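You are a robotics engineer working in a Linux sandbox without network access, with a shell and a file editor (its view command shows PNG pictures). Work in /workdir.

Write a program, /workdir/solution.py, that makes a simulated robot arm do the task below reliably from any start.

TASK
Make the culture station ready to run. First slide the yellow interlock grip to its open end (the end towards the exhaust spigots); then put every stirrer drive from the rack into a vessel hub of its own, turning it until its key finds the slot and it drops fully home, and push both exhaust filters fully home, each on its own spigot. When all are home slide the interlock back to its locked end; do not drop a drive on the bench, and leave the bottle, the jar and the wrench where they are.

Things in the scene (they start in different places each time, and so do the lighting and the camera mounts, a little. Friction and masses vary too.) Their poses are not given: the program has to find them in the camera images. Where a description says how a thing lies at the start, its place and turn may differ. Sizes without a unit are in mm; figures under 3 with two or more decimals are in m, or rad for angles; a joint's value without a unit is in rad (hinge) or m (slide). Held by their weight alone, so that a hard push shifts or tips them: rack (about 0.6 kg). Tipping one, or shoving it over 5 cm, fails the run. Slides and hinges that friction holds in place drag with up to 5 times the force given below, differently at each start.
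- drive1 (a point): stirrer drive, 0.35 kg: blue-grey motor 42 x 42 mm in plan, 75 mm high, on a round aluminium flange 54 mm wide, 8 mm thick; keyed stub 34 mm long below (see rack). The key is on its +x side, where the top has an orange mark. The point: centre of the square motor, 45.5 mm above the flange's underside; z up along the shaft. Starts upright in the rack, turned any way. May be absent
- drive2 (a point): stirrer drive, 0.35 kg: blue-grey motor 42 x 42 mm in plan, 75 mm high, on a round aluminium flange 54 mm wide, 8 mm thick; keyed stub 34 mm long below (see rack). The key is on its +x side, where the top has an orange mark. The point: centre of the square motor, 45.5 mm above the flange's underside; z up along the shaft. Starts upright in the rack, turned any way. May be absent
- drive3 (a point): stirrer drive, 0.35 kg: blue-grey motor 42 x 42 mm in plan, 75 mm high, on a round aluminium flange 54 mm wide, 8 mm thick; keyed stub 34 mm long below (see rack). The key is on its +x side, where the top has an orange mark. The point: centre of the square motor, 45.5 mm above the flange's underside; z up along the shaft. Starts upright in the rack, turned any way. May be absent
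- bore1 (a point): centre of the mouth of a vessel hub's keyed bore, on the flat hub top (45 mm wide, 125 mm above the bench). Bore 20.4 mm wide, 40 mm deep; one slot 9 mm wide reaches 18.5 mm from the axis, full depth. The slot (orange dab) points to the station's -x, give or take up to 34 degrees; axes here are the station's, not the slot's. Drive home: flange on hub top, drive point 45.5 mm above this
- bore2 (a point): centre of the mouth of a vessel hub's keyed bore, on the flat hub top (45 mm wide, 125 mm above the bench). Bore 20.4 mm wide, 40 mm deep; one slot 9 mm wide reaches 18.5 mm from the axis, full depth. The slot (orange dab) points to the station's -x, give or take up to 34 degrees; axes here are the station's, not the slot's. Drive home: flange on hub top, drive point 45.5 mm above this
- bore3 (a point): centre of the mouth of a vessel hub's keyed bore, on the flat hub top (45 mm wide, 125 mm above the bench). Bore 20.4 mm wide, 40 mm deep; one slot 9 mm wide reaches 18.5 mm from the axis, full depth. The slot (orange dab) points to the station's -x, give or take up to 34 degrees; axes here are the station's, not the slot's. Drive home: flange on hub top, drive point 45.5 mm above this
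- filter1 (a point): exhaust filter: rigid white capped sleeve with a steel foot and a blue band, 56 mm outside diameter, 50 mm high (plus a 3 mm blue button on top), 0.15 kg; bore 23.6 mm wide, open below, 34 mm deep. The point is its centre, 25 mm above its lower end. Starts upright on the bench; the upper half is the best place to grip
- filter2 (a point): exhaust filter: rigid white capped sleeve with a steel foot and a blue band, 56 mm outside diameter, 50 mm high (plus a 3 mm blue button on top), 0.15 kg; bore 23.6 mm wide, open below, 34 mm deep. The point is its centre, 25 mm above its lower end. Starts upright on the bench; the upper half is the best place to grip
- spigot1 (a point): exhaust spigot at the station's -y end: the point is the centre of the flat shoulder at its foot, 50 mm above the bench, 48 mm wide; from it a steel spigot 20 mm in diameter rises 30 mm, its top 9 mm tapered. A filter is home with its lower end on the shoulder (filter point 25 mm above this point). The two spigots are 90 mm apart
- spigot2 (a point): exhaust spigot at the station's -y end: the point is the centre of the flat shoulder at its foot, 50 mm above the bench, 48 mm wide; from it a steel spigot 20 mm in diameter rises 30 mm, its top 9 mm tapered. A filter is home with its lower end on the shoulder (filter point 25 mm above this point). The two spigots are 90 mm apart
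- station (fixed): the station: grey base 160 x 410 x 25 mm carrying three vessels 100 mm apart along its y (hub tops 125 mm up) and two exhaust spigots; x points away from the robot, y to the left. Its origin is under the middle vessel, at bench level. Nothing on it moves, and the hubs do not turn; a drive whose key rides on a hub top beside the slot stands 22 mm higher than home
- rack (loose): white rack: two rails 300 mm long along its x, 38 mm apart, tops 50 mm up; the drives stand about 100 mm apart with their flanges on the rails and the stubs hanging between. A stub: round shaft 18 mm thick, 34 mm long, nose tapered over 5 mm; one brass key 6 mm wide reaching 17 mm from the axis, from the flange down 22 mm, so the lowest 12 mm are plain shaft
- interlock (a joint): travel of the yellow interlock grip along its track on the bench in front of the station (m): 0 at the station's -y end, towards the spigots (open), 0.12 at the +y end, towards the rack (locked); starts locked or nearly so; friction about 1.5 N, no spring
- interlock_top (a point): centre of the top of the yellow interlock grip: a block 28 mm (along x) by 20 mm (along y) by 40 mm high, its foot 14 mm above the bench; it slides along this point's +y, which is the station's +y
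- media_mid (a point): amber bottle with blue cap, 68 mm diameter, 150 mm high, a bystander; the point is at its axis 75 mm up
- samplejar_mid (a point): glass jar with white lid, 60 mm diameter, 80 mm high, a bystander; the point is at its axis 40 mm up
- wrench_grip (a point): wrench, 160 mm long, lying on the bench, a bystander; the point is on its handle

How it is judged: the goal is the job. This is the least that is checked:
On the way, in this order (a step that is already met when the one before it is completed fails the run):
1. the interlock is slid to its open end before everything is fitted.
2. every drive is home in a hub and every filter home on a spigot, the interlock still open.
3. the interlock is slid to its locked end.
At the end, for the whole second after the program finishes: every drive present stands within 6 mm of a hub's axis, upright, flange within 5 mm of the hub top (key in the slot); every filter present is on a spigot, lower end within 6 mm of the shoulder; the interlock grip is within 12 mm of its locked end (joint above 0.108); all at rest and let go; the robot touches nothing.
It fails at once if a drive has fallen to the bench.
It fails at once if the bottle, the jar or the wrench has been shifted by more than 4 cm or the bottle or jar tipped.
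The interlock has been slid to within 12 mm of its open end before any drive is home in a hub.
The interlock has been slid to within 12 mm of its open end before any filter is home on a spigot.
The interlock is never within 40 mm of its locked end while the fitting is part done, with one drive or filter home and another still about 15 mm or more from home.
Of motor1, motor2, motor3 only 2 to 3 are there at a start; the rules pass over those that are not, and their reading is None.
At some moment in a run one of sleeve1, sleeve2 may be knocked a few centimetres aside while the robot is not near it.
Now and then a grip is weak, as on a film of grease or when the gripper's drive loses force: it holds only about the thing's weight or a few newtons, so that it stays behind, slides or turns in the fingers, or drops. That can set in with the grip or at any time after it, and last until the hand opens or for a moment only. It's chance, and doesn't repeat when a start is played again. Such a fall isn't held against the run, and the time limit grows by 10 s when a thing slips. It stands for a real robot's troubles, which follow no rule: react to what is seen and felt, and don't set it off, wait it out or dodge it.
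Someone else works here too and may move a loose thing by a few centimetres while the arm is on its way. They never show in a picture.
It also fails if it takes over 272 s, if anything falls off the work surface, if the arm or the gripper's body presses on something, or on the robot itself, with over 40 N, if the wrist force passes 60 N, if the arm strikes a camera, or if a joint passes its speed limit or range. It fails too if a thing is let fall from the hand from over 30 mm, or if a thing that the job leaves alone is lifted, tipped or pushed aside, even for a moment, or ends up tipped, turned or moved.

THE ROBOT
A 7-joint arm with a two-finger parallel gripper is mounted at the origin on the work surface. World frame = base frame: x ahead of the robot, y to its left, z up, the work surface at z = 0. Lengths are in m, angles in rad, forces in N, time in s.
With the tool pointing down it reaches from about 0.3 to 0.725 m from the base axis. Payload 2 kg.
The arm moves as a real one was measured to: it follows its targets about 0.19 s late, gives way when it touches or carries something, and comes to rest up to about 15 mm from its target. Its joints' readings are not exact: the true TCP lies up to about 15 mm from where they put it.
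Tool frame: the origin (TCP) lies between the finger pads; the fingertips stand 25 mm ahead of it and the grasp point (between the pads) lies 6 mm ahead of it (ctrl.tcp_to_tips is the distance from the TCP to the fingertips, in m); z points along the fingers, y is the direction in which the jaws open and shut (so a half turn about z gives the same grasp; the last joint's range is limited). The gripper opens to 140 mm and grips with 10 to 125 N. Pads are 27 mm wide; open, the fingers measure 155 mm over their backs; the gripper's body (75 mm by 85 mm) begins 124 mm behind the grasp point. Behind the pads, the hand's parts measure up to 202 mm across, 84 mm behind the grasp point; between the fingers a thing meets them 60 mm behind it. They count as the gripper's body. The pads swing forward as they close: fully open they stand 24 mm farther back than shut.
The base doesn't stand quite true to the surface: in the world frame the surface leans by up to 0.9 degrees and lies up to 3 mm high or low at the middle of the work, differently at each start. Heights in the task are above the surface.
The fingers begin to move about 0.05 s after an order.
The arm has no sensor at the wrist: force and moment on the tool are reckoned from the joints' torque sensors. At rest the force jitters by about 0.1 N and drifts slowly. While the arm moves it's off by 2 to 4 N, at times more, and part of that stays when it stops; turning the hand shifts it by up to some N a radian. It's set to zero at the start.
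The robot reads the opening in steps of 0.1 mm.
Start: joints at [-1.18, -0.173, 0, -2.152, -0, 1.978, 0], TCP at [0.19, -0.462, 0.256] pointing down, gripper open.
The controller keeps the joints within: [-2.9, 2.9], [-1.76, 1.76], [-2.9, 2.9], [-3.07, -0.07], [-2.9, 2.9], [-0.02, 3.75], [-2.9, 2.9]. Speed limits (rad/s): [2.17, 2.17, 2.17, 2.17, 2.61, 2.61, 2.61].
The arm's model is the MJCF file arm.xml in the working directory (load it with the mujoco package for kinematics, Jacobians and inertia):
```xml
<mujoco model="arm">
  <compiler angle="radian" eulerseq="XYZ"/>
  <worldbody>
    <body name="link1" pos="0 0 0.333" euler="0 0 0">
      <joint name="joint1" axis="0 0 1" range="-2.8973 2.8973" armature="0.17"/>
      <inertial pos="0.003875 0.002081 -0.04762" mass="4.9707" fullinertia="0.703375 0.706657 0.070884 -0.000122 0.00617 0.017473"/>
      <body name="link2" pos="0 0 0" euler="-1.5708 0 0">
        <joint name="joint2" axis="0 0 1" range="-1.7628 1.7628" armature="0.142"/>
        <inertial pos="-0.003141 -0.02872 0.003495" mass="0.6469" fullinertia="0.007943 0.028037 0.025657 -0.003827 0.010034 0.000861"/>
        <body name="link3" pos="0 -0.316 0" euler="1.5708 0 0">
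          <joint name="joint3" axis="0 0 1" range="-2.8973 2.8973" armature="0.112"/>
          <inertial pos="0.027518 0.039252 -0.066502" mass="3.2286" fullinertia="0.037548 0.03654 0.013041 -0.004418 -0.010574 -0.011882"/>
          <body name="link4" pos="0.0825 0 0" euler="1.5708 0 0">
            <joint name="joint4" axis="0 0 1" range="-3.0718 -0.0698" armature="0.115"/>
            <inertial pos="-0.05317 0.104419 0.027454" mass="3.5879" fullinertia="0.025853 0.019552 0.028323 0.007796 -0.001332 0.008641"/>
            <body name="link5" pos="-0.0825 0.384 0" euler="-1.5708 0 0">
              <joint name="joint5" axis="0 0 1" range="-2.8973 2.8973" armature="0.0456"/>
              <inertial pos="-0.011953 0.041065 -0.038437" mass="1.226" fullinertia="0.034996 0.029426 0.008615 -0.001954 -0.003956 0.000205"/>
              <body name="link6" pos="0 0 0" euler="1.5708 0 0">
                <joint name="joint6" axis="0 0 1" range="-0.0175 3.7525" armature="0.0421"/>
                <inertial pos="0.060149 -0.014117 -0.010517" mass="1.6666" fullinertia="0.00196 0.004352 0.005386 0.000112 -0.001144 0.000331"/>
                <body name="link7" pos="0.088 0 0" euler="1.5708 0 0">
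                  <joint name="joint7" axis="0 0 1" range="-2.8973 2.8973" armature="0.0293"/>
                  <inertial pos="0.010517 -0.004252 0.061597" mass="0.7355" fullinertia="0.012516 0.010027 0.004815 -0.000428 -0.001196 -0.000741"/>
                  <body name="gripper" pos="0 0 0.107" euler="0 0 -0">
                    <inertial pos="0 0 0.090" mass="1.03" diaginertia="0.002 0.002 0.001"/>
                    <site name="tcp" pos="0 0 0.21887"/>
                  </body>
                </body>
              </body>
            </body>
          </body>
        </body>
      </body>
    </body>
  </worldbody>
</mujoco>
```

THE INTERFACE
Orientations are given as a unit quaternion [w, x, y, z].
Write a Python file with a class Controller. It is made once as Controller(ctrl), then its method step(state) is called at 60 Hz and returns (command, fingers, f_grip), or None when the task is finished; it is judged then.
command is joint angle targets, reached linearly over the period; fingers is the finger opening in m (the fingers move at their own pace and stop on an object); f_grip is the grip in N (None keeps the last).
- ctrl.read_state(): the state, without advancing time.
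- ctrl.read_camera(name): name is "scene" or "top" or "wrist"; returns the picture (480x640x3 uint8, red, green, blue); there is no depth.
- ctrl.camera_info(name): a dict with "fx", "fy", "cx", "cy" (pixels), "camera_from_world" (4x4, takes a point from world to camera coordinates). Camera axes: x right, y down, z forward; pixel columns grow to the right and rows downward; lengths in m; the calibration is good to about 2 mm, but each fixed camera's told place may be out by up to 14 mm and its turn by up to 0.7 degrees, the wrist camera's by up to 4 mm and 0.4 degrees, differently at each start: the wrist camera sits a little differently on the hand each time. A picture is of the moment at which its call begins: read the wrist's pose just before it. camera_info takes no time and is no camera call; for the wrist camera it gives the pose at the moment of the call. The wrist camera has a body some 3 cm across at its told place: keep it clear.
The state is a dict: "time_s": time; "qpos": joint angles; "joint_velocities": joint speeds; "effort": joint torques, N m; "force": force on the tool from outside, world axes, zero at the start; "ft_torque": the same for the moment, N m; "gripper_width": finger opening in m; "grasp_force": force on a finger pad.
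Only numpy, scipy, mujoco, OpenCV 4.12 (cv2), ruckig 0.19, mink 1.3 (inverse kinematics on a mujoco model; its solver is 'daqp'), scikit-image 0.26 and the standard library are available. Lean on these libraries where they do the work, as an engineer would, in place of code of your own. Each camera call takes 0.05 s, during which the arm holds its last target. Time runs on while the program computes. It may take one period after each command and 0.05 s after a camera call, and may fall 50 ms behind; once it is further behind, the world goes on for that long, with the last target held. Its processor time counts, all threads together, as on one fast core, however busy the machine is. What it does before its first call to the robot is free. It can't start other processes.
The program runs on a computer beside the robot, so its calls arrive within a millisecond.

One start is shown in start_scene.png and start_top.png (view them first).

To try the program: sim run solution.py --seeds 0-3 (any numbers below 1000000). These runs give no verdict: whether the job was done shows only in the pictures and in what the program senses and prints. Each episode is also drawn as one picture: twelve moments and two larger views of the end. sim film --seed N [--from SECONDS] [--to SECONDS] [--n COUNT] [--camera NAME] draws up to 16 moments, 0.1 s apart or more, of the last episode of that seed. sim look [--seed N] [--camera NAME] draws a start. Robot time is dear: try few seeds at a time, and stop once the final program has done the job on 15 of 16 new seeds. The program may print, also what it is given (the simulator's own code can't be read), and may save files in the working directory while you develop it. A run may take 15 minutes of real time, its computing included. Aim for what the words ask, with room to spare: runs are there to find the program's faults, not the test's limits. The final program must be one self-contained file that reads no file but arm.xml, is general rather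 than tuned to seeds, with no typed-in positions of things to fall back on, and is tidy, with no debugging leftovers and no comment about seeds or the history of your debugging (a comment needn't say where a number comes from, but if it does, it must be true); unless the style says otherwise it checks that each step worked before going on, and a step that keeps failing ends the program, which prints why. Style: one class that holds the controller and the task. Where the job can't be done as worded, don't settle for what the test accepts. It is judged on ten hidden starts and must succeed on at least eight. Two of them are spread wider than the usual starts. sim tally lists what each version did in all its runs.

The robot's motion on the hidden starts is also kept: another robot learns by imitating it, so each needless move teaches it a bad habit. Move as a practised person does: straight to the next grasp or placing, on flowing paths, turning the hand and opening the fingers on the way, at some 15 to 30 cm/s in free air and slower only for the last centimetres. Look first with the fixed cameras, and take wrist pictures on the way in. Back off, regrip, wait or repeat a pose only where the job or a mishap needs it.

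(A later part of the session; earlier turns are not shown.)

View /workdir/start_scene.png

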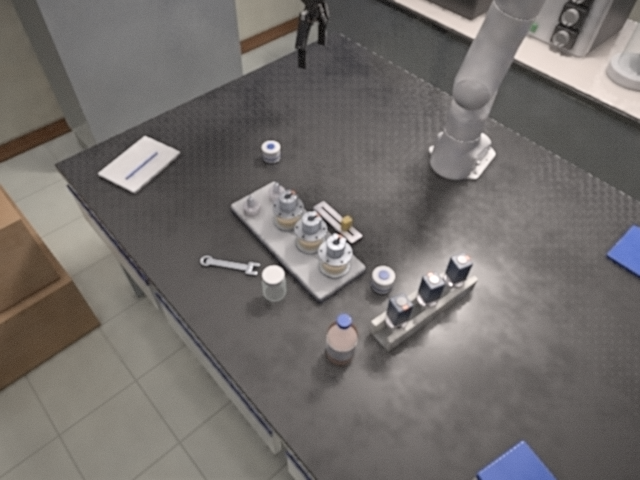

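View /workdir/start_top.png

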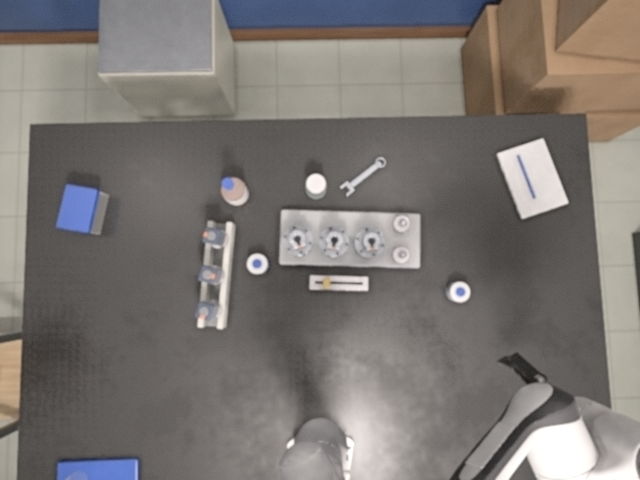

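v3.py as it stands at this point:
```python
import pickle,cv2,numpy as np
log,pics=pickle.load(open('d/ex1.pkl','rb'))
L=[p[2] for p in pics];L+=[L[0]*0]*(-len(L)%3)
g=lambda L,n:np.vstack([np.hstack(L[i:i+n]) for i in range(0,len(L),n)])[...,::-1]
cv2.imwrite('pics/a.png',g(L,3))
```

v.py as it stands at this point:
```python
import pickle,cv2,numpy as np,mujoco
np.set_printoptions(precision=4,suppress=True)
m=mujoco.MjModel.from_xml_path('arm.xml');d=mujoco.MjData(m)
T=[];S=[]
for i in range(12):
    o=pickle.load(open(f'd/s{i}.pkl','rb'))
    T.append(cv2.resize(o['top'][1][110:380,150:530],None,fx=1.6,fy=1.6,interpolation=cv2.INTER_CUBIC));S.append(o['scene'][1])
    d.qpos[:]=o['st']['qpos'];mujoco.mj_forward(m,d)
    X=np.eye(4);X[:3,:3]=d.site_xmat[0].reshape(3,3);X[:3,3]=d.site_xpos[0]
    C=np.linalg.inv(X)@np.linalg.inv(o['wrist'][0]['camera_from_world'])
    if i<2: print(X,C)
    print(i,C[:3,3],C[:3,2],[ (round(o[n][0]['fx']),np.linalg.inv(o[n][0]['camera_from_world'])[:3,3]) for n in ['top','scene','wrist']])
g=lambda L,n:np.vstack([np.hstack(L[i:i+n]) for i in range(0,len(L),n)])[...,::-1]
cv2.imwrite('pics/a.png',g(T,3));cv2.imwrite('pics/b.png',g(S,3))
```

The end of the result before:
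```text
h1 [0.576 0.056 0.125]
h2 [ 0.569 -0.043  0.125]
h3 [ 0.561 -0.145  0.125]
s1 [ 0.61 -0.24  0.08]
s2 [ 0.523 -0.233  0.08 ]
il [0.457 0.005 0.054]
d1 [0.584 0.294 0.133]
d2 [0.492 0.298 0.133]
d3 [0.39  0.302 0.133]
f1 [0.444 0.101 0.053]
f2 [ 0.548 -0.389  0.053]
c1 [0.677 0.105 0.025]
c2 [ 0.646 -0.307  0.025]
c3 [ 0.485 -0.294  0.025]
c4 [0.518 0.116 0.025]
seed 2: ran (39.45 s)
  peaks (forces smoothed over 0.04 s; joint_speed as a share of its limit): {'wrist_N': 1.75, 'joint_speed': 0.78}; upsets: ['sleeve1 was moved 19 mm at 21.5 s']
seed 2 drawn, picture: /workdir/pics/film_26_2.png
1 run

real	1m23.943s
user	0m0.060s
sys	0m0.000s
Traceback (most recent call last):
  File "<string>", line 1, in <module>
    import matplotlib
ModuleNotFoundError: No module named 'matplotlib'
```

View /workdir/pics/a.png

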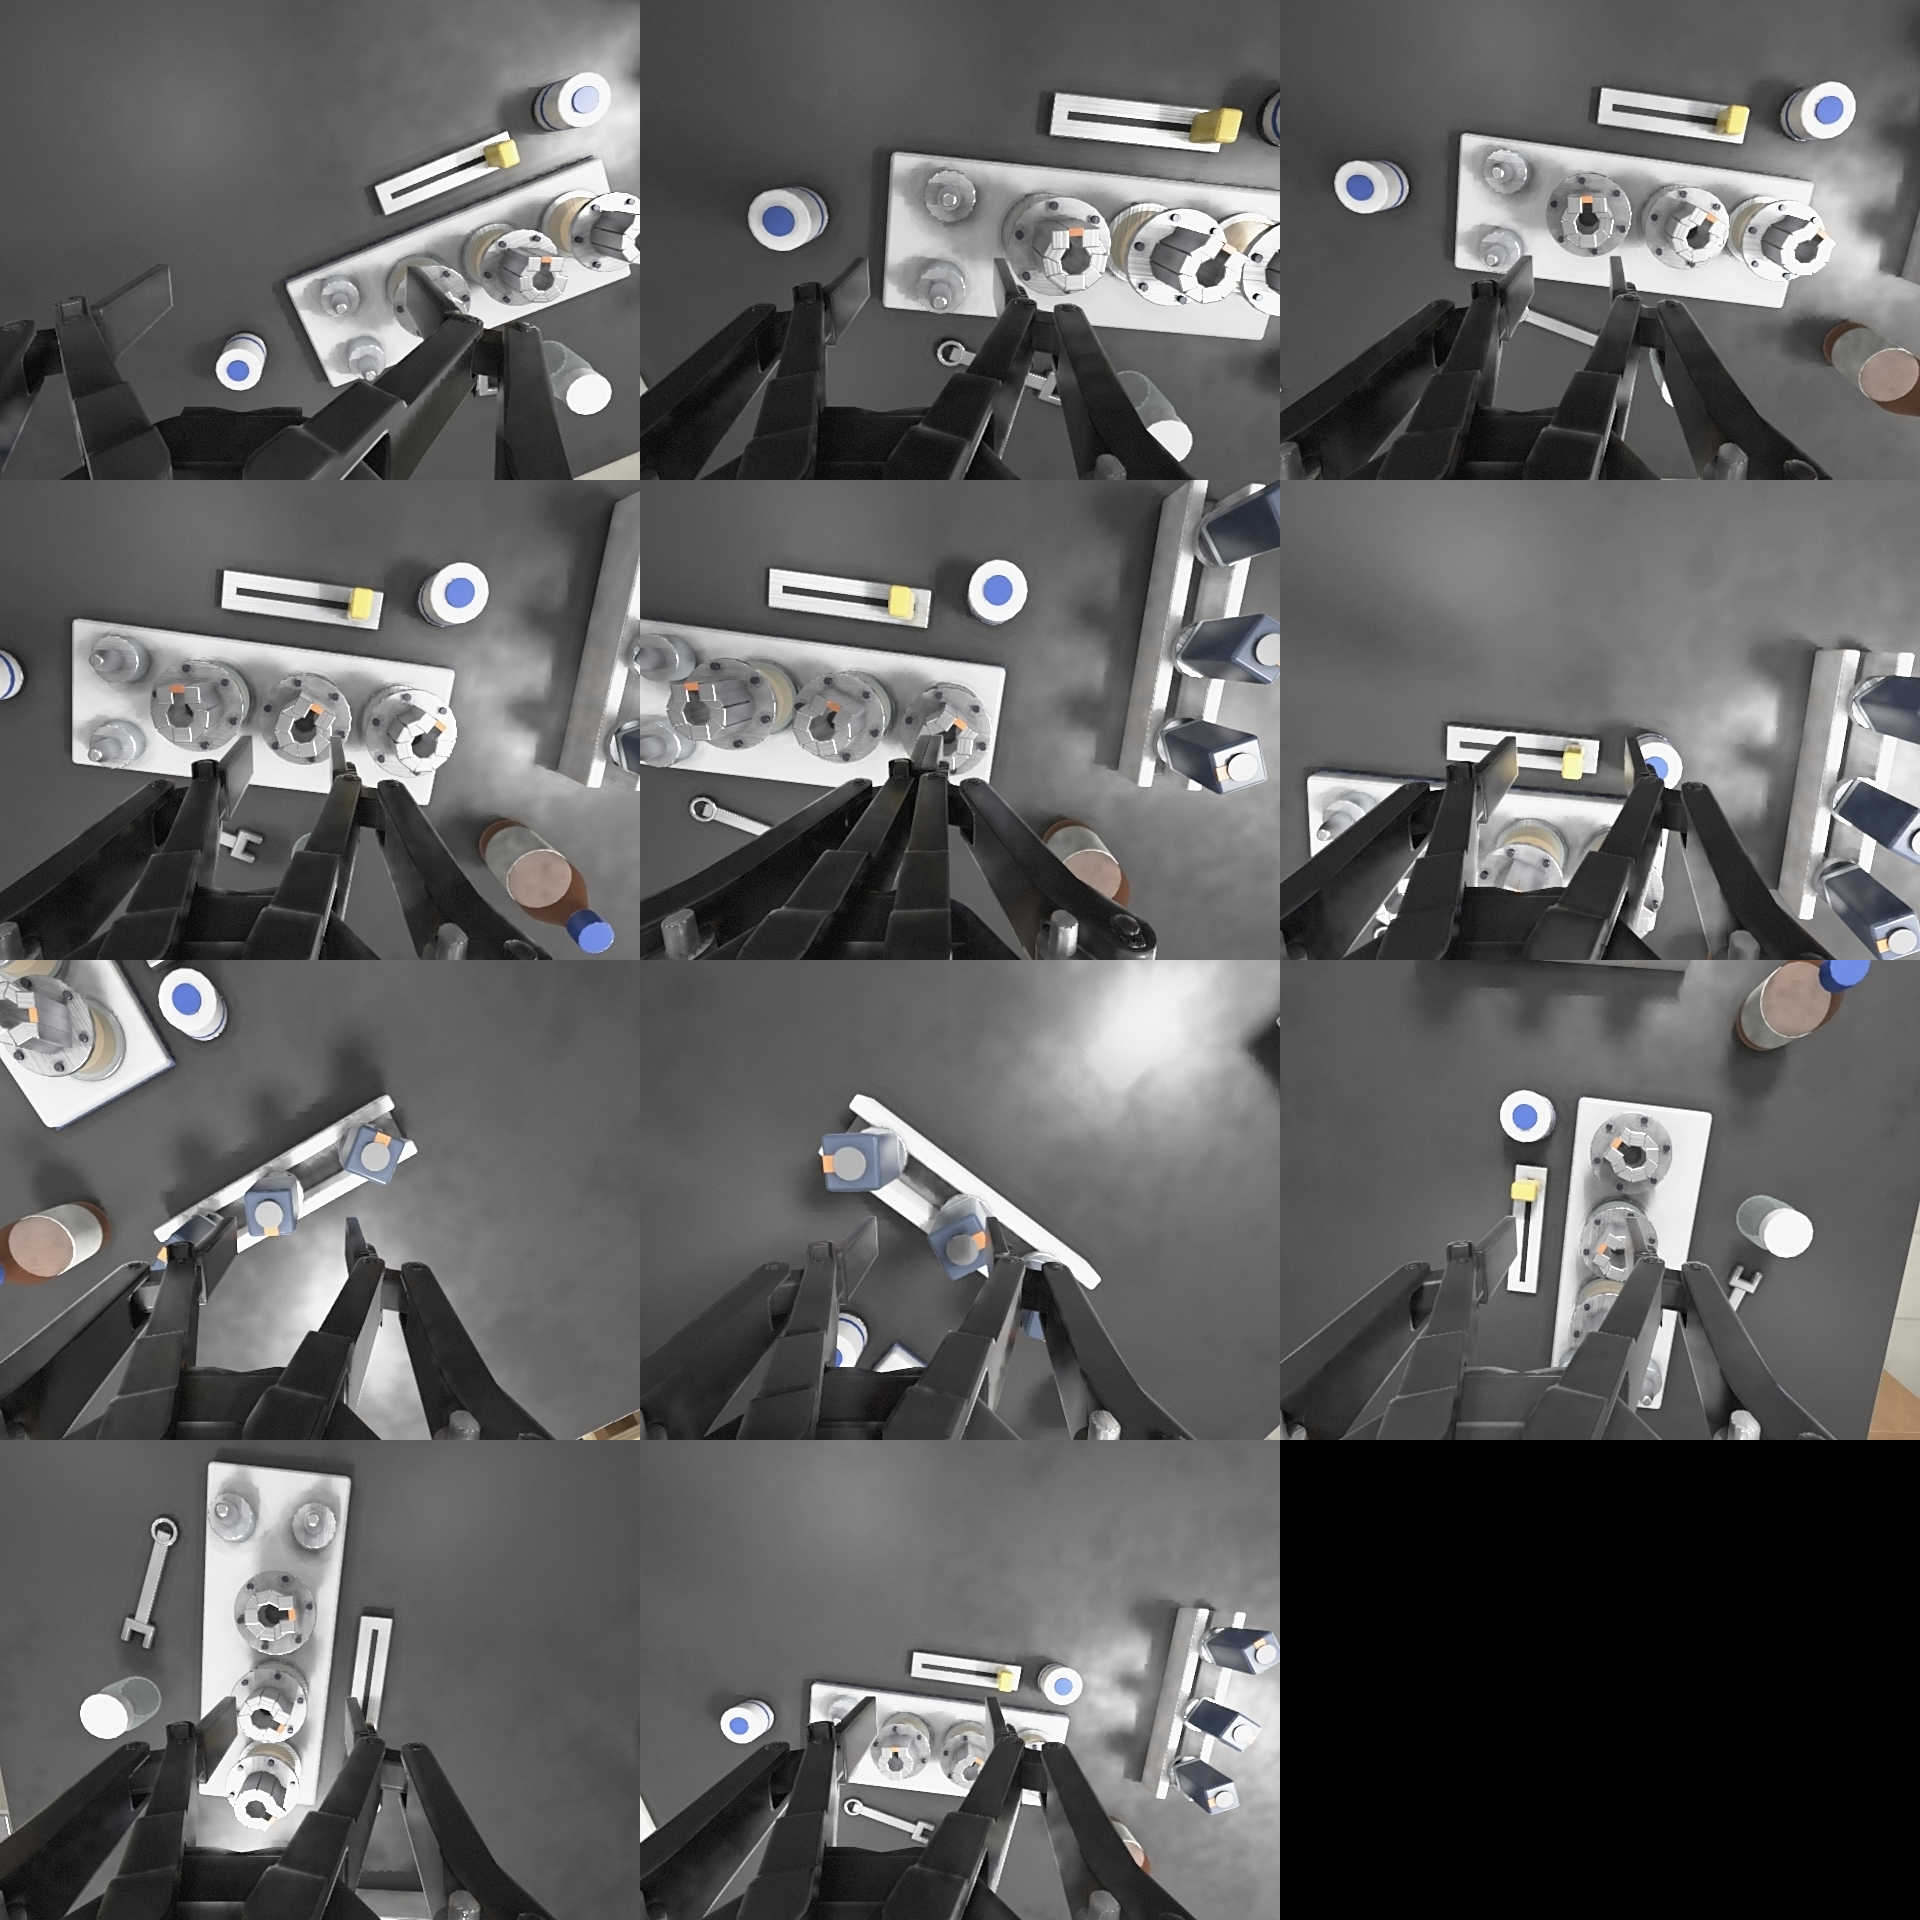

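```bash
cd /workdir; cat > u.py <<'E'
import pickle,cv2,numpy as np,mujoco
np.set_printoptions(precision=4,suppress=True,linewidth=170)
m=mujoco.MjModel.from_xml_path('arm.xml');d=mujoco.MjData(m)
def fk(q):
    d.qpos[:]=q;mujoco.mj_kinematics(m,d);X=np.eye(4);X[:3,:3]=d.site_xmat[0].reshape(3,3);X[:3,3]=d.site_xpos[0];return X
def grid(L,n,f='pics/a.png'):
    L=list(L);L+=[L[0]*0]*(-len(L)%n);cv2.imwrite(f,np.vstack([np.hstack(L[i:i+n]) for i in range(0,len(L),n)])[...,::-1])
def crop(im,u,v,r=60,s=5): return cv2.resize(cv2.getRectSubPix(im,(2*r,2*r),(int(u)-.5,int(v)-.5)),None,fx=s,fy=s,interpolation=cv2.INTER_CUBIC)
def plot(t,rows,f='pics/b.png',W=1700,H=200):
    out=[];C=[(0,0,220),(0,150,0),(220,0,0),(0,0,0),(200,0,200),(0,160,200),(150,150,0)]
    for name,Y in rows:
        Y=np.array(Y).reshape(len(t),-1);im=np.full((H,W,3),255,np.uint8);lo,hi=Y.min(),Y.max()+1e-9
        X=lambda t:(t-T0)/(T1-T0)*(W-1);T0,T1=t[0],t[-1]
        for k in np.arange(np.ceil(T0),T1,max(1,int((T1-T0)/30))): cv2.line(im,(int(X(k)),0),(int(X(k)),H),(225,)*3);cv2.putText(im,'%d'%k,(int(X(k)),H-3),0,.35,(0,0,0))
        y=lambda v:(H-5)-(v-lo)/(hi-lo)*(H-10)
        cv2.line(im,(0,int(y(0))),(W,int(y(0))),(180,)*3)
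        for j in range(Y.shape[1]): cv2.polylines(im,[np.c_[X(t),y(Y[:,j])].astype(np.int32)],False,C[j%7])
        cv2.putText(im,'%s [%.3g, %.3g]'%(name,lo,hi),(5,14),0,.5,(0,0,0));im[-1]=0;out.append(im)
    cv2.imwrite(f,np.vstack(out))
E
cat > v4.py <<'E'
from u import *
log,pics=pickle.load(open('d/ex1.pkl','rb'))
I=[p[2] for p in pics]
grid([crop(I[1],425,245),crop(I[2],310,215),crop(I[3],305,240),crop(I[1],308,235,r=75,s=4),crop(I[7],220,200),crop(I[6],275,250),crop(I[1],145,218),crop(I[3],410,250),crop(I[9],272,80,r=75,s=4)],3)
t=np.array([l[0]['time_s'] for l in log]);q=np.array([l[0]['qpos'] for l in log]);c=np.array([l[1] for l in log]);v=np.array([l[0]['joint_velocities'] for l in log])
F=np.array([l[0]['force'] for l in log]);M=np.array([l[0]['ft_torque'] for l in log])
P=np.array([fk(x)[:3,3] for x in q]);C=np.array([fk(x)[:3,3] for x in c])
plot(t,[('pos err mm',(C-P)*1e3),('q err',c-q),('q err - .19v',np.clip(c-q-.19*v,-.04,.04)),('v',v),('F',F),('M',M),('w',[[l[0]['gripper_width'],l[2]] for l in log])])
from scipy.signal import savgol_filter as sg
vs=sg(v,9,2,axis=0);a=sg(v,9,2,deriv=1,delta=1/60,axis=0)
e=c[:-1]-q[1:];vs=vs[1:];a=a[1:]
for j in range(7):
    k=abs(vs[:,j])>.02
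    if k.sum()<10: print(j,'still',e[:,j].min(),e[:,j].max());continue
    A=np.c_[vs[k,j],np.sign(vs[k,j]),a[k,j],np.ones(k.sum())];x=np.linalg.lstsq(A,e[k,j],rcond=None)[0];print(j,k.sum(),x,np.std(A@x-e[k,j]))
for p in pics:
    i=np.searchsorted(t,p[0]['time_s'])-1;print(round(t[i],2),(C-P)[i]*1e3,(c-q)[i],F[i])
print(np.diff(t).max(), np.std(np.diff(q[-20:],axis=0),axis=0)*1e3)
E
python v4.py
```

View /workdir/pics/a.png

View /workdir/pics/b.png

```text
0 956 [ 0.1629  0.011   0.016  -0.0006] 0.0026992157896367115
1 760 [ 0.2514  0.0152  0.0291 -0.005 ] 0.00856759275020708
2 18 [ 0.0552 -0.0003  0.0105  0.0003] 0.00042064742542277634
3 697 [0.2567 0.0207 0.024  0.0013] 0.008307836194733211
4 still -5.3682875780313536e-05 3.964774720016499e-05
5 546 [ 0.087   0.0255  0.0164 -0.0077] 0.010644336957763819
6 1029 [ 0.1969  0.0171  0.0133 -0.0009] 0.003125148494617106
2.78 [ 5.8447 -4.736   2.4881] [ 0.0057  0.0149 -0.0084  0.0204  0.      0.001  -0.0173] [-0.3931 -0.09    0.1176]
5.63 [ 5.9783 -3.6276  1.2299] [ 0.0075  0.0154 -0.0085  0.0241 -0.     -0.0043 -0.0161] [-0.5007  0.8977  0.2482]
7.98 [-8.4582  2.5073  3.9431] [ 0.0086 -0.0192 -0.0084 -0.0121 -0.     -0.0178  0.0167] [-1.2977  1.0792 -0.3393]
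10.33 [-3.3025  0.9658  3.3333] [ 0.0095 -0.0268 -0.0083 -0.0288 -0.      0.0177  0.017 ] [-0.6342  0.19    0.1105]
14.18 [-2.3017  1.9548  3.2998] [ 0.0121 -0.0229 -0.0083 -0.0237 -0.      0.0163  0.0186] [-0.4275 -0.2199 -0.1203]
22.83 [-1.1479 -3.2     1.5765] [-0.01   -0.0245  0.0025 -0.021   0.      0.0157 -0.0205] [0.139  0.7444 0.061 ]
25.68 [0.0644 1.5991 3.3872] [ 0.0047  0.0153 -0.0023  0.031  -0.     -0.0321 -0.0142] [-1.4093  0.987  -1.391 ]
29.03 [ 2.3531  3.0683 -1.2542] [ 0.0047 -0.001  -0.0023 -0.008  -0.      0.022   0.0175] [ 0.8583 -1.0309  0.5124]
31.88 [-0.0603 -0.0887  6.0923] [-0.0091  0.0041  0.0092  0.0223 -0.     -0.0266  0.0022] [-0.1058 -0.156  -1.1477]
35.73 [ 0.9714 -2.6641  4.1103] [-0.0136  0.0149  0.0092  0.0308 -0.     -0.0297 -0.0185] [-2.0105  0.7528 -0.564 ]
38.08 [-7.8917  0.3878  1.5194] [-0.0122 -0.0192  0.0092 -0.0113  0.     -0.012   0.0143] [0.8533 0.2906 1.1021]
0.06670000000000087 [0.0176 0.0248 0.0235 0.0193 0.0203 0.0274 0.0363]
```

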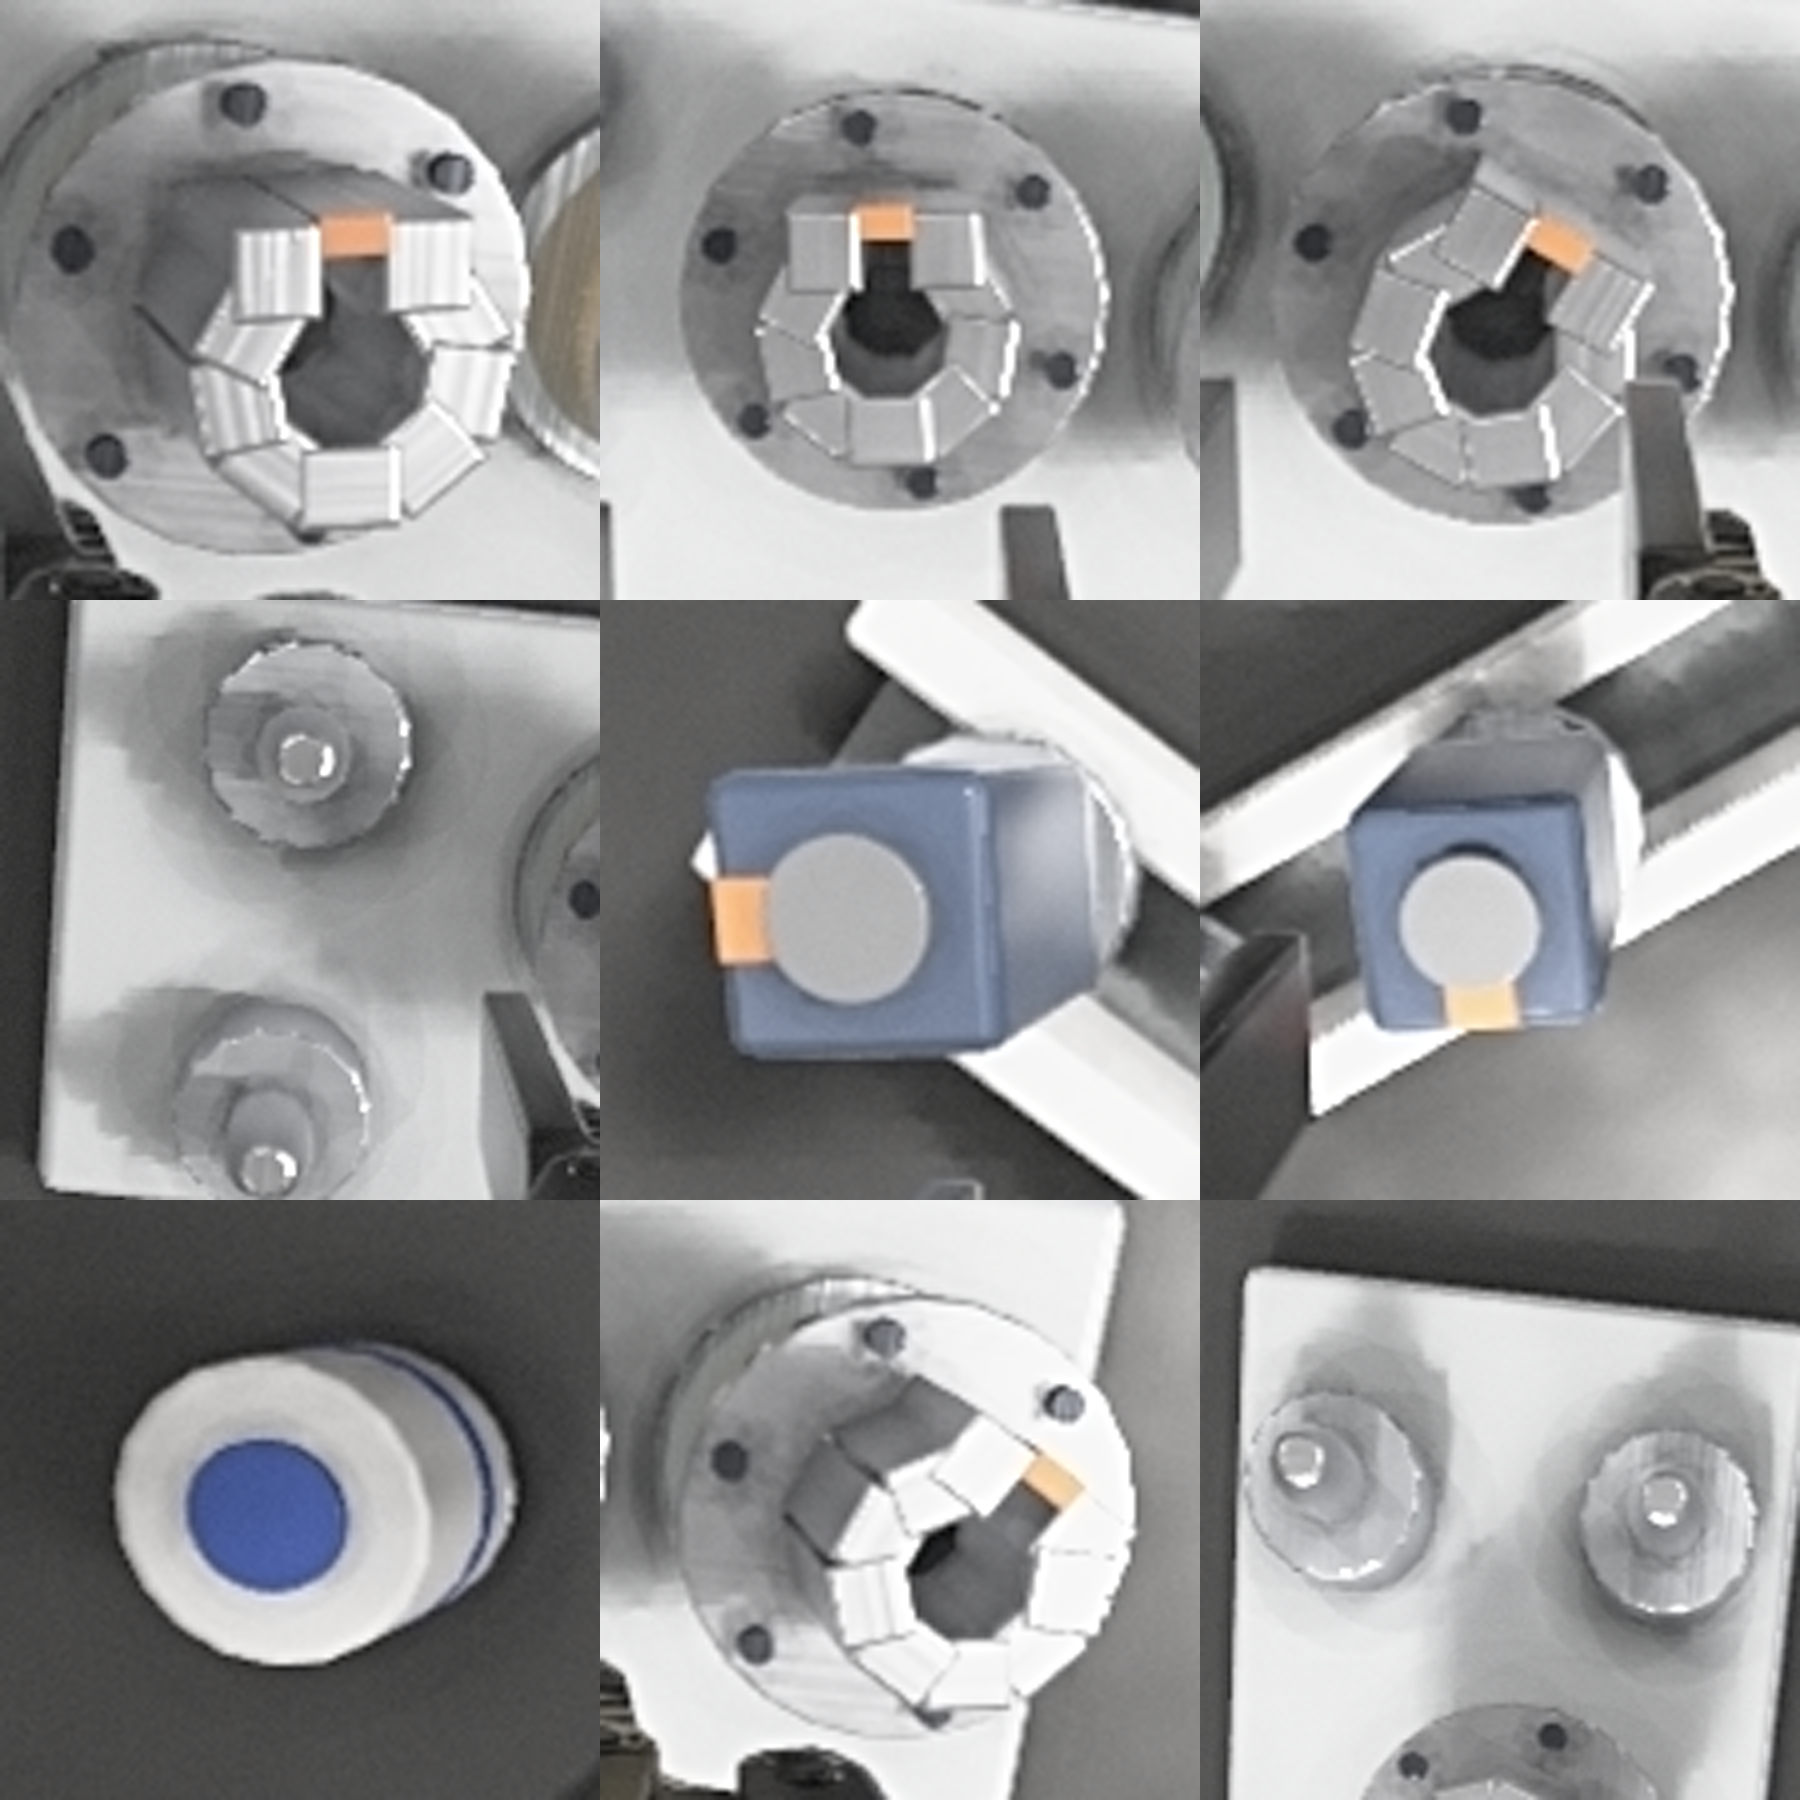

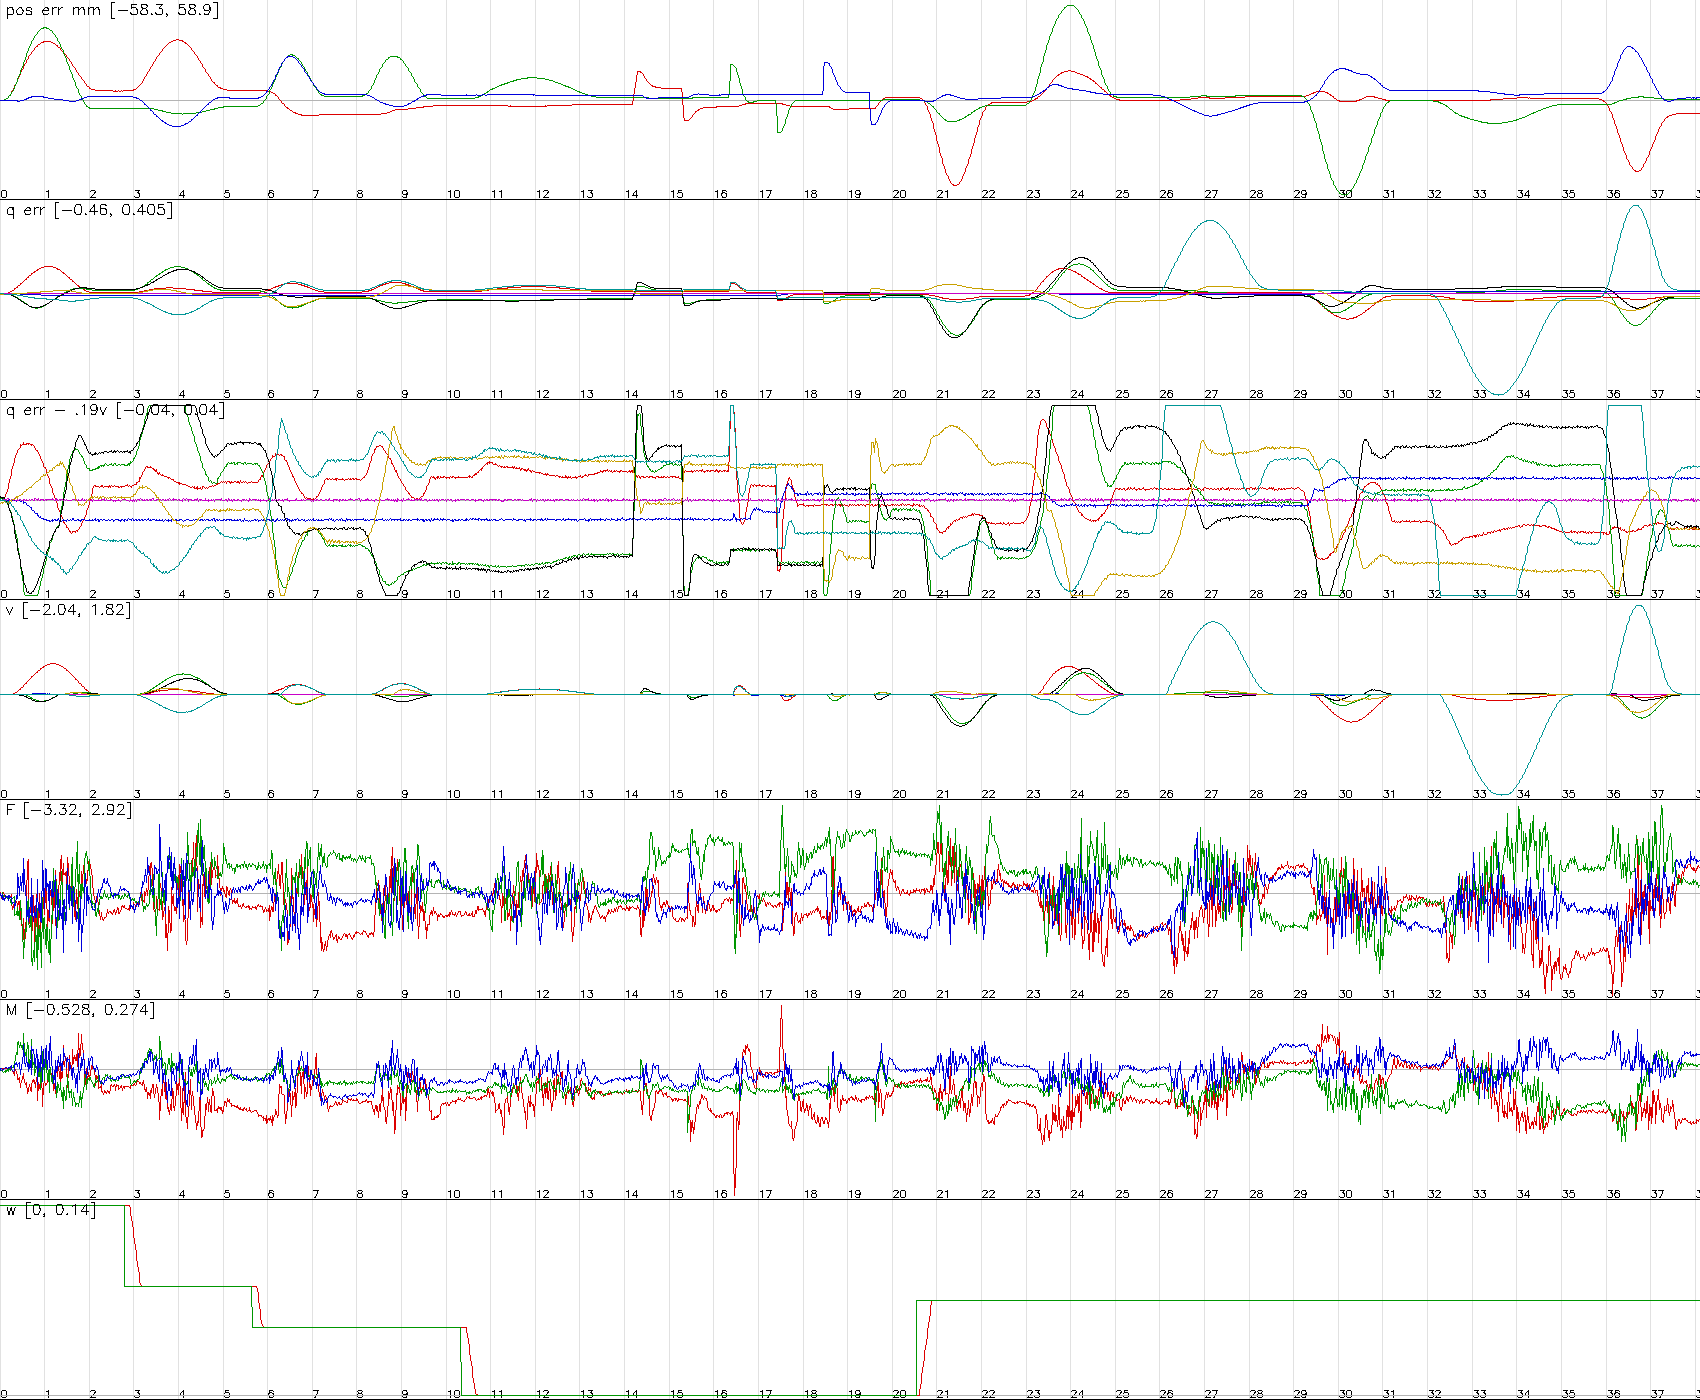

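```bash
cd /workdir; cat > v5.py <<'E'
from u import *
from scipy.signal import savgol_filter as sg
log,pics=pickle.load(open('d/ex1.pkl','rb'))
t=np.array([l[0]['time_s'] for l in log]);q=np.array([l[0]['qpos'] for l in log]);c=np.array([l[1] for l in log])
v=sg(q,7,3,deriv=1,delta=1/60,axis=0);a=sg(q,7,3,deriv=2,delta=1/60,axis=0)
Js=[];tau=[];m.opt.gravity[:]=0
for i in range(len(t)):
    d.qpos[:]=q[i];d.qvel[:]=v[i];d.qacc[:]=a[i];mujoco.mj_inverse(m,d);tau.append(d.qfrc_inverse.copy());J=np.zeros((6,7));mujoco.mj_jacSite(m,d,J[:3],J[3:],0);Js.append(J)
tau=np.array(tau);Js=np.array(Js)
for back in [0,.11,.219]:
  Jb=Js.copy();Jb[:,:3]+=np.cross(Js[:,3:],np.array([0,0,back]),axisa=1,axisc=1)
  for dl in [1,1.5,2,2.5,3,4]:
    cd=np.array([np.interp(np.arange(len(t))-dl,np.arange(len(t)),c[:,j]) for j in range(7)]).T;e=cd-q
    A=[];b=[]
    for i in range(10,len(t)):
        J=Jb[i];P=J[:3].T@J[:3];R=J[3:].T@J[3:]
        r=np.c_[P@e[i],R@e[i],-P@v[i],-R@v[i],np.diag(e[i]),-np.diag(v[i]),-np.diag(np.sign(v[i])),np.eye(7)];k=abs(v[i])>.015
        A.append(r[k]);b.append(tau[i][k])
    A=np.vstack(A);b=np.concatenate(b);x=np.linalg.lstsq(A,b,rcond=None)[0]
    print(back,dl,np.std(A@x-b).round(4),x[:4].round(1),x[4:11].round(1),x[11:18].round(1),x[18:25].round(2))
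    for kx in (400,750):
        x0=np.r_[kx,15,37,2,40,30,50,25,35,25,10,4,6,5,5,3,2,1];b2=b-A[:,:18]@x0;y=np.linalg.lstsq(A[:,18:],b2,rcond=None)[0];print('      ',kx,np.std(A[:,18:]@y-b2).round(4),y.round(2))
E
python v5.py
```

```text
0 1 0.1872 [149.    3.1  19.4   0.6] [ 41.1  34.  323.   -3.4   0.   30.7  -0.3] [ 8.   8.3 11.7  0.5 -0.   5.8 -0. ] [ 0.61  0.65 -0.52  0.19  0.    0.68  0.05]
       400 1.3729 [ 2.47  1.12  2.65  2.23 -0.    1.2   1.3  -0.3   0.99 -1.73 -0.84  0.    0.28  0.1 ]
       750 2.9453 [ 5.28  1.68  7.61  4.31 -0.    1.47  1.3  -0.51  1.79 -4.52 -1.49 -0.    0.44  0.1 ]
0 1.5 0.182 [157.3   3.6  19.2   0.6] [ 44.9  35.8 307.8  -3.2  -0.   33.   -0.4] [ 8.3  8.6 12.7  0.7  0.   5.9 -0. ] [ 0.66  0.68 -0.49  0.21  0.    0.73  0.05]
       400 1.2373 [ 2.28  1.07  2.36  2.15 -0.    1.18  1.21 -0.26  0.97 -1.5  -0.82  0.    0.27  0.09]
       750 2.7517 [ 4.98  1.61  7.1   4.18 -0.    1.46  1.21 -0.46  1.76 -4.13 -1.46 -0.    0.43  0.09]
0 2 0.1772 [166.1   4.3  19.    0.7] [ 49.3  37.9 291.5  -2.9   0.   35.4  -0.5] [ 8.7  8.8 13.9  0.9 -0.   6.  -0. ] [ 0.71  0.72 -0.46  0.24 -0.    0.79  0.06]
       400 1.1037 [ 2.09  1.01  2.06  2.06 -0.    1.17  1.11 -0.21  0.95 -1.28 -0.8   0.    0.26  0.08]
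       750 2.5605 [ 4.67  1.53  6.58  4.05 -0.    1.45  1.11 -0.4   1.73 -3.74 -1.43 -0.    0.42  0.08]
0 2.5 0.1732 [174.9   5.   18.6   0.8] [ 53.8  40.  274.7  -2.5   0.   37.8  -0.5] [ 9.1  9.  15.5  1.  -0.   6.  -0. ] [ 0.76  0.76 -0.43  0.26 -0.    0.85  0.07]
       400 0.9723 [ 1.9   0.96  1.77  1.98 -0.    1.15  1.02 -0.17  0.93 -1.06 -0.79  0.    0.25  0.06]
       750 2.3712 [ 4.37  1.46  6.08  3.92 -0.    1.43  1.02 -0.35  1.7  -3.35 -1.41 -0.    0.4   0.06]
0 3 0.1705 [183.9   5.8  18.    0.9] [ 59.   42.4 256.7  -1.9  -0.   40.3  -0.3] [ 9.5  9.3 17.5  1.3  0.   6.1 -0. ] [ 0.83  0.8  -0.41  0.29 -0.    0.92  0.09]
       400 0.8447 [ 1.72  0.9   1.48  1.9  -0.    1.14  0.92 -0.13  0.92 -0.83 -0.77  0.    0.24  0.05]
       750 2.1855 [ 4.06  1.39  5.57  3.79 -0.    1.42  0.92 -0.3   1.67 -2.96 -1.38 -0.    0.39  0.05]
0 4 0.172 [201.7   7.7  16.3   1.1] [ 69.8  47.5 219.4  -0.6  -0.   45.    1.1] [10.   9.8 22.8  1.7  0.   6.   0.2] [ 0.95  0.89 -0.37  0.35  0.    1.04  0.14]
       400 0.6088 [ 1.33  0.79  0.92  1.73 -0.    1.11  0.73 -0.04  0.88 -0.39 -0.74  0.    0.22  0.03]
       750 1.8264 [ 3.44  1.24  4.58  3.52 -0.    1.39  0.73 -0.19  1.61 -2.18 -1.32 -0.    0.36  0.03]
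0.11 1 0.1666 [194.9   4.3  29.    0.8] [ 27.5  26.7 277.4   0.   -0.   25.1  -1.3] [  5.3   6.9 -11.8   1.1   0.    4.7  -0.2] [ 0.49  0.66 -0.    0.29  0.    0.52  0.05]
       400 1.29 [ 2.46  1.61  2.74  1.92 -0.    0.9   1.3  -0.32  1.03 -1.83 -0.76  0.    0.21  0.1 ]
       750 2.7124 [ 5.26  2.75  7.86  3.55 -0.    0.91  1.31 -0.56  1.88 -4.8  -1.34  0.    0.27  0.1 ]
0.11 1.5 0.1591 [206.    5.   29.    0.9] [ 30.3  28.1 257.6   0.7  -0.   26.8  -1.6] [  5.6   7.1 -11.    1.3  -0.    4.7  -0.3] [0.53 0.69 0.04 0.32 0.   0.57 0.05]
       400 1.1532 [ 2.27  1.54  2.44  1.85 -0.    0.89  1.21 -0.28  1.01 -1.59 -0.75  0.    0.2   0.09]
       750 2.5212 [ 4.95  2.65  7.33  3.44 -0.    0.9   1.21 -0.5   1.85 -4.39 -1.32  0.    0.26  0.09]
0.11 2 0.1515 [217.9   5.9  28.9   1.1] [ 33.7  29.8 236.    1.5   0.   28.7  -1.9] [  5.9   7.4 -10.    1.6   0.    4.8  -0.3] [0.57 0.73 0.09 0.35 0.   0.62 0.06]
       400 1.0174 [ 2.08  1.47  2.13  1.79 -0.    0.88  1.11 -0.23  0.99 -1.36 -0.73  0.    0.19  0.08]
       750 2.3319 [ 4.65  2.55  6.8   3.34 -0.    0.89  1.12 -0.45  1.82 -3.98 -1.29  0.    0.25  0.08]
0.11 2.5 0.1441 [229.8   7.   28.5   1.2] [ 37.2  31.5 213.8   2.4   0.   30.5  -2.1] [ 6.2  7.6 -8.5  1.9  0.   4.8 -0.4] [0.61 0.78 0.12 0.39 0.   0.67 0.07]
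       400 0.8827 [ 1.9   1.4   1.83  1.72 -0.    0.87  1.02 -0.19  0.97 -1.13 -0.72  0.    0.18  0.06]
       750 2.1441 [ 4.34  2.45  6.27  3.24 -0.    0.88  1.02 -0.39  1.79 -3.57 -1.27  0.    0.24  0.06]
0.11 3 0.1375 [242.4   8.2  28.    1.4] [ 41.4  33.5 189.7   3.5  -0.   32.4  -2.1] [ 6.6  7.9 -6.5  2.2  0.   4.8 -0.3] [ 0.67  0.82  0.16  0.43 -0.    0.72  0.09]
       400 0.75 [ 1.71  1.33  1.54  1.65 -0.    0.85  0.92 -0.15  0.95 -0.89 -0.7   0.    0.18  0.05]
       750 1.9589 [ 4.04  2.35  5.75  3.14 -0.    0.87  0.92 -0.34  1.75 -3.16 -1.24  0.    0.24  0.05]
0.11 4 0.1308 [267.3  11.   26.2   1.7] [ 50.4  37.9 139.1   6.2   0.   36.   -0.7] [ 7.3  8.5 -0.9  2.8  0.   4.7 -0.1] [0.78 0.92 0.22 0.52 0.   0.82 0.16]
       400 0.4954 [ 1.33  1.18  0.95  1.51 -0.    0.83  0.73 -0.06  0.91 -0.43 -0.67  0.    0.16  0.03]
       750 1.5984 [ 3.42  2.14  4.72  2.93  0.    0.86  0.73 -0.23  1.69 -2.35 -1.19  0.    0.22  0.03]
0.219 1 0.1578 [223.5   4.6  35.6   0.9] [ 19.2  17.4 251.3   6.7  -0.   14.   -1.6] [  3.4   5.2 -25.8   2.4   0.    2.5  -0.3] [0.41 0.65 0.27 0.38 0.   0.27 0.05]
       400 1.2657 [ 2.45  2.13  2.83  1.52 -0.    0.71  1.3  -0.34  1.09 -1.93 -0.71  0.    0.11  0.1 ]
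       750 2.6131 [ 5.23  3.9   8.11  2.62 -0.    0.53  1.31 -0.6   2.02 -5.08 -1.25  0.    0.06  0.1 ]
0.219 1.5 0.1497 [235.9   5.5  35.6   1. ] [ 21.5  18.3 229.5   7.9  -0.   14.6  -2. ] [  3.7   5.3 -25.1   2.7  -0.    2.5  -0.4] [0.44 0.69 0.31 0.42 0.   0.29 0.05]
       400 1.1286 [ 2.26  2.05  2.52  1.47 -0.    0.7   1.21 -0.3   1.07 -1.68 -0.7   0.    0.11  0.09]
       750 2.4219 [ 4.93  3.77  7.56  2.55 -0.    0.53  1.21 -0.55  1.98 -4.65 -1.22  0.    0.06  0.09]
0.219 2 0.1412 [249.2   6.6  35.6   1.2] [ 24.3  19.3 205.5   9.3   0.   15.3  -2.4] [  4.    5.6 -24.1   3.   -0.    2.5  -0.4] [0.48 0.73 0.35 0.46 0.   0.32 0.06]
       400 0.9921 [ 2.07  1.96  2.2   1.42  0.    0.69  1.11 -0.25  1.05 -1.44 -0.69  0.    0.1   0.08]
       750 2.2322 [ 4.63  3.64  7.01  2.48  0.    0.53  1.12 -0.49  1.95 -4.22 -1.2   0.    0.05  0.08]
0.219 2.5 0.1328 [262.5   7.8  35.2   1.4] [ 27.3  20.5 180.9  10.9   0.   15.9  -2.7] [  4.3   5.8 -22.6   3.4  -0.    2.4  -0.5] [0.52 0.77 0.39 0.51 0.   0.34 0.08]
       400 0.8562 [ 1.89  1.88  1.9   1.37 -0.    0.68  1.02 -0.21  1.03 -1.2  -0.67  0.    0.1   0.06]
       750 2.0435 [ 4.32  3.51  6.46  2.41 -0.    0.52  1.02 -0.44  1.92 -3.79 -1.18  0.    0.05  0.06]
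0.219 3 0.1248 [276.6   9.3  34.7   1.6] [ 31.   21.8 154.   12.8   0.   16.4  -2.9] [  4.7   6.1 -20.7   3.7   0.    2.3  -0.5] [ 0.57  0.81  0.43  0.56 -0.    0.37  0.1 ]
       400 0.7216 [ 1.7   1.79  1.59  1.32 -0.    0.67  0.92 -0.17  1.01 -0.95 -0.66  0.    0.09  0.05]
       750 1.857 [ 4.02  3.38  5.92  2.33 -0.    0.52  0.93 -0.38  1.88 -3.37 -1.15  0.    0.05  0.05]
0.219 4 0.1145 [304.7  12.7  32.7   1.9] [39.  24.9 97.4 17.3  0.  17.2 -1.6] [  5.4   6.8 -14.9   4.5  -0.    2.1  -0.3] [ 0.67  0.91  0.5   0.68 -0.    0.42  0.17]
       400 0.4595 [ 1.32  1.62  0.98  1.21 -0.    0.65  0.73 -0.08  0.97 -0.47 -0.63  0.    0.08  0.03]
       750 1.4919 [ 3.4   3.12  4.86  2.19 -0.    0.51  0.73 -0.27  1.81 -2.51 -1.11  0.    0.04  0.03]
```

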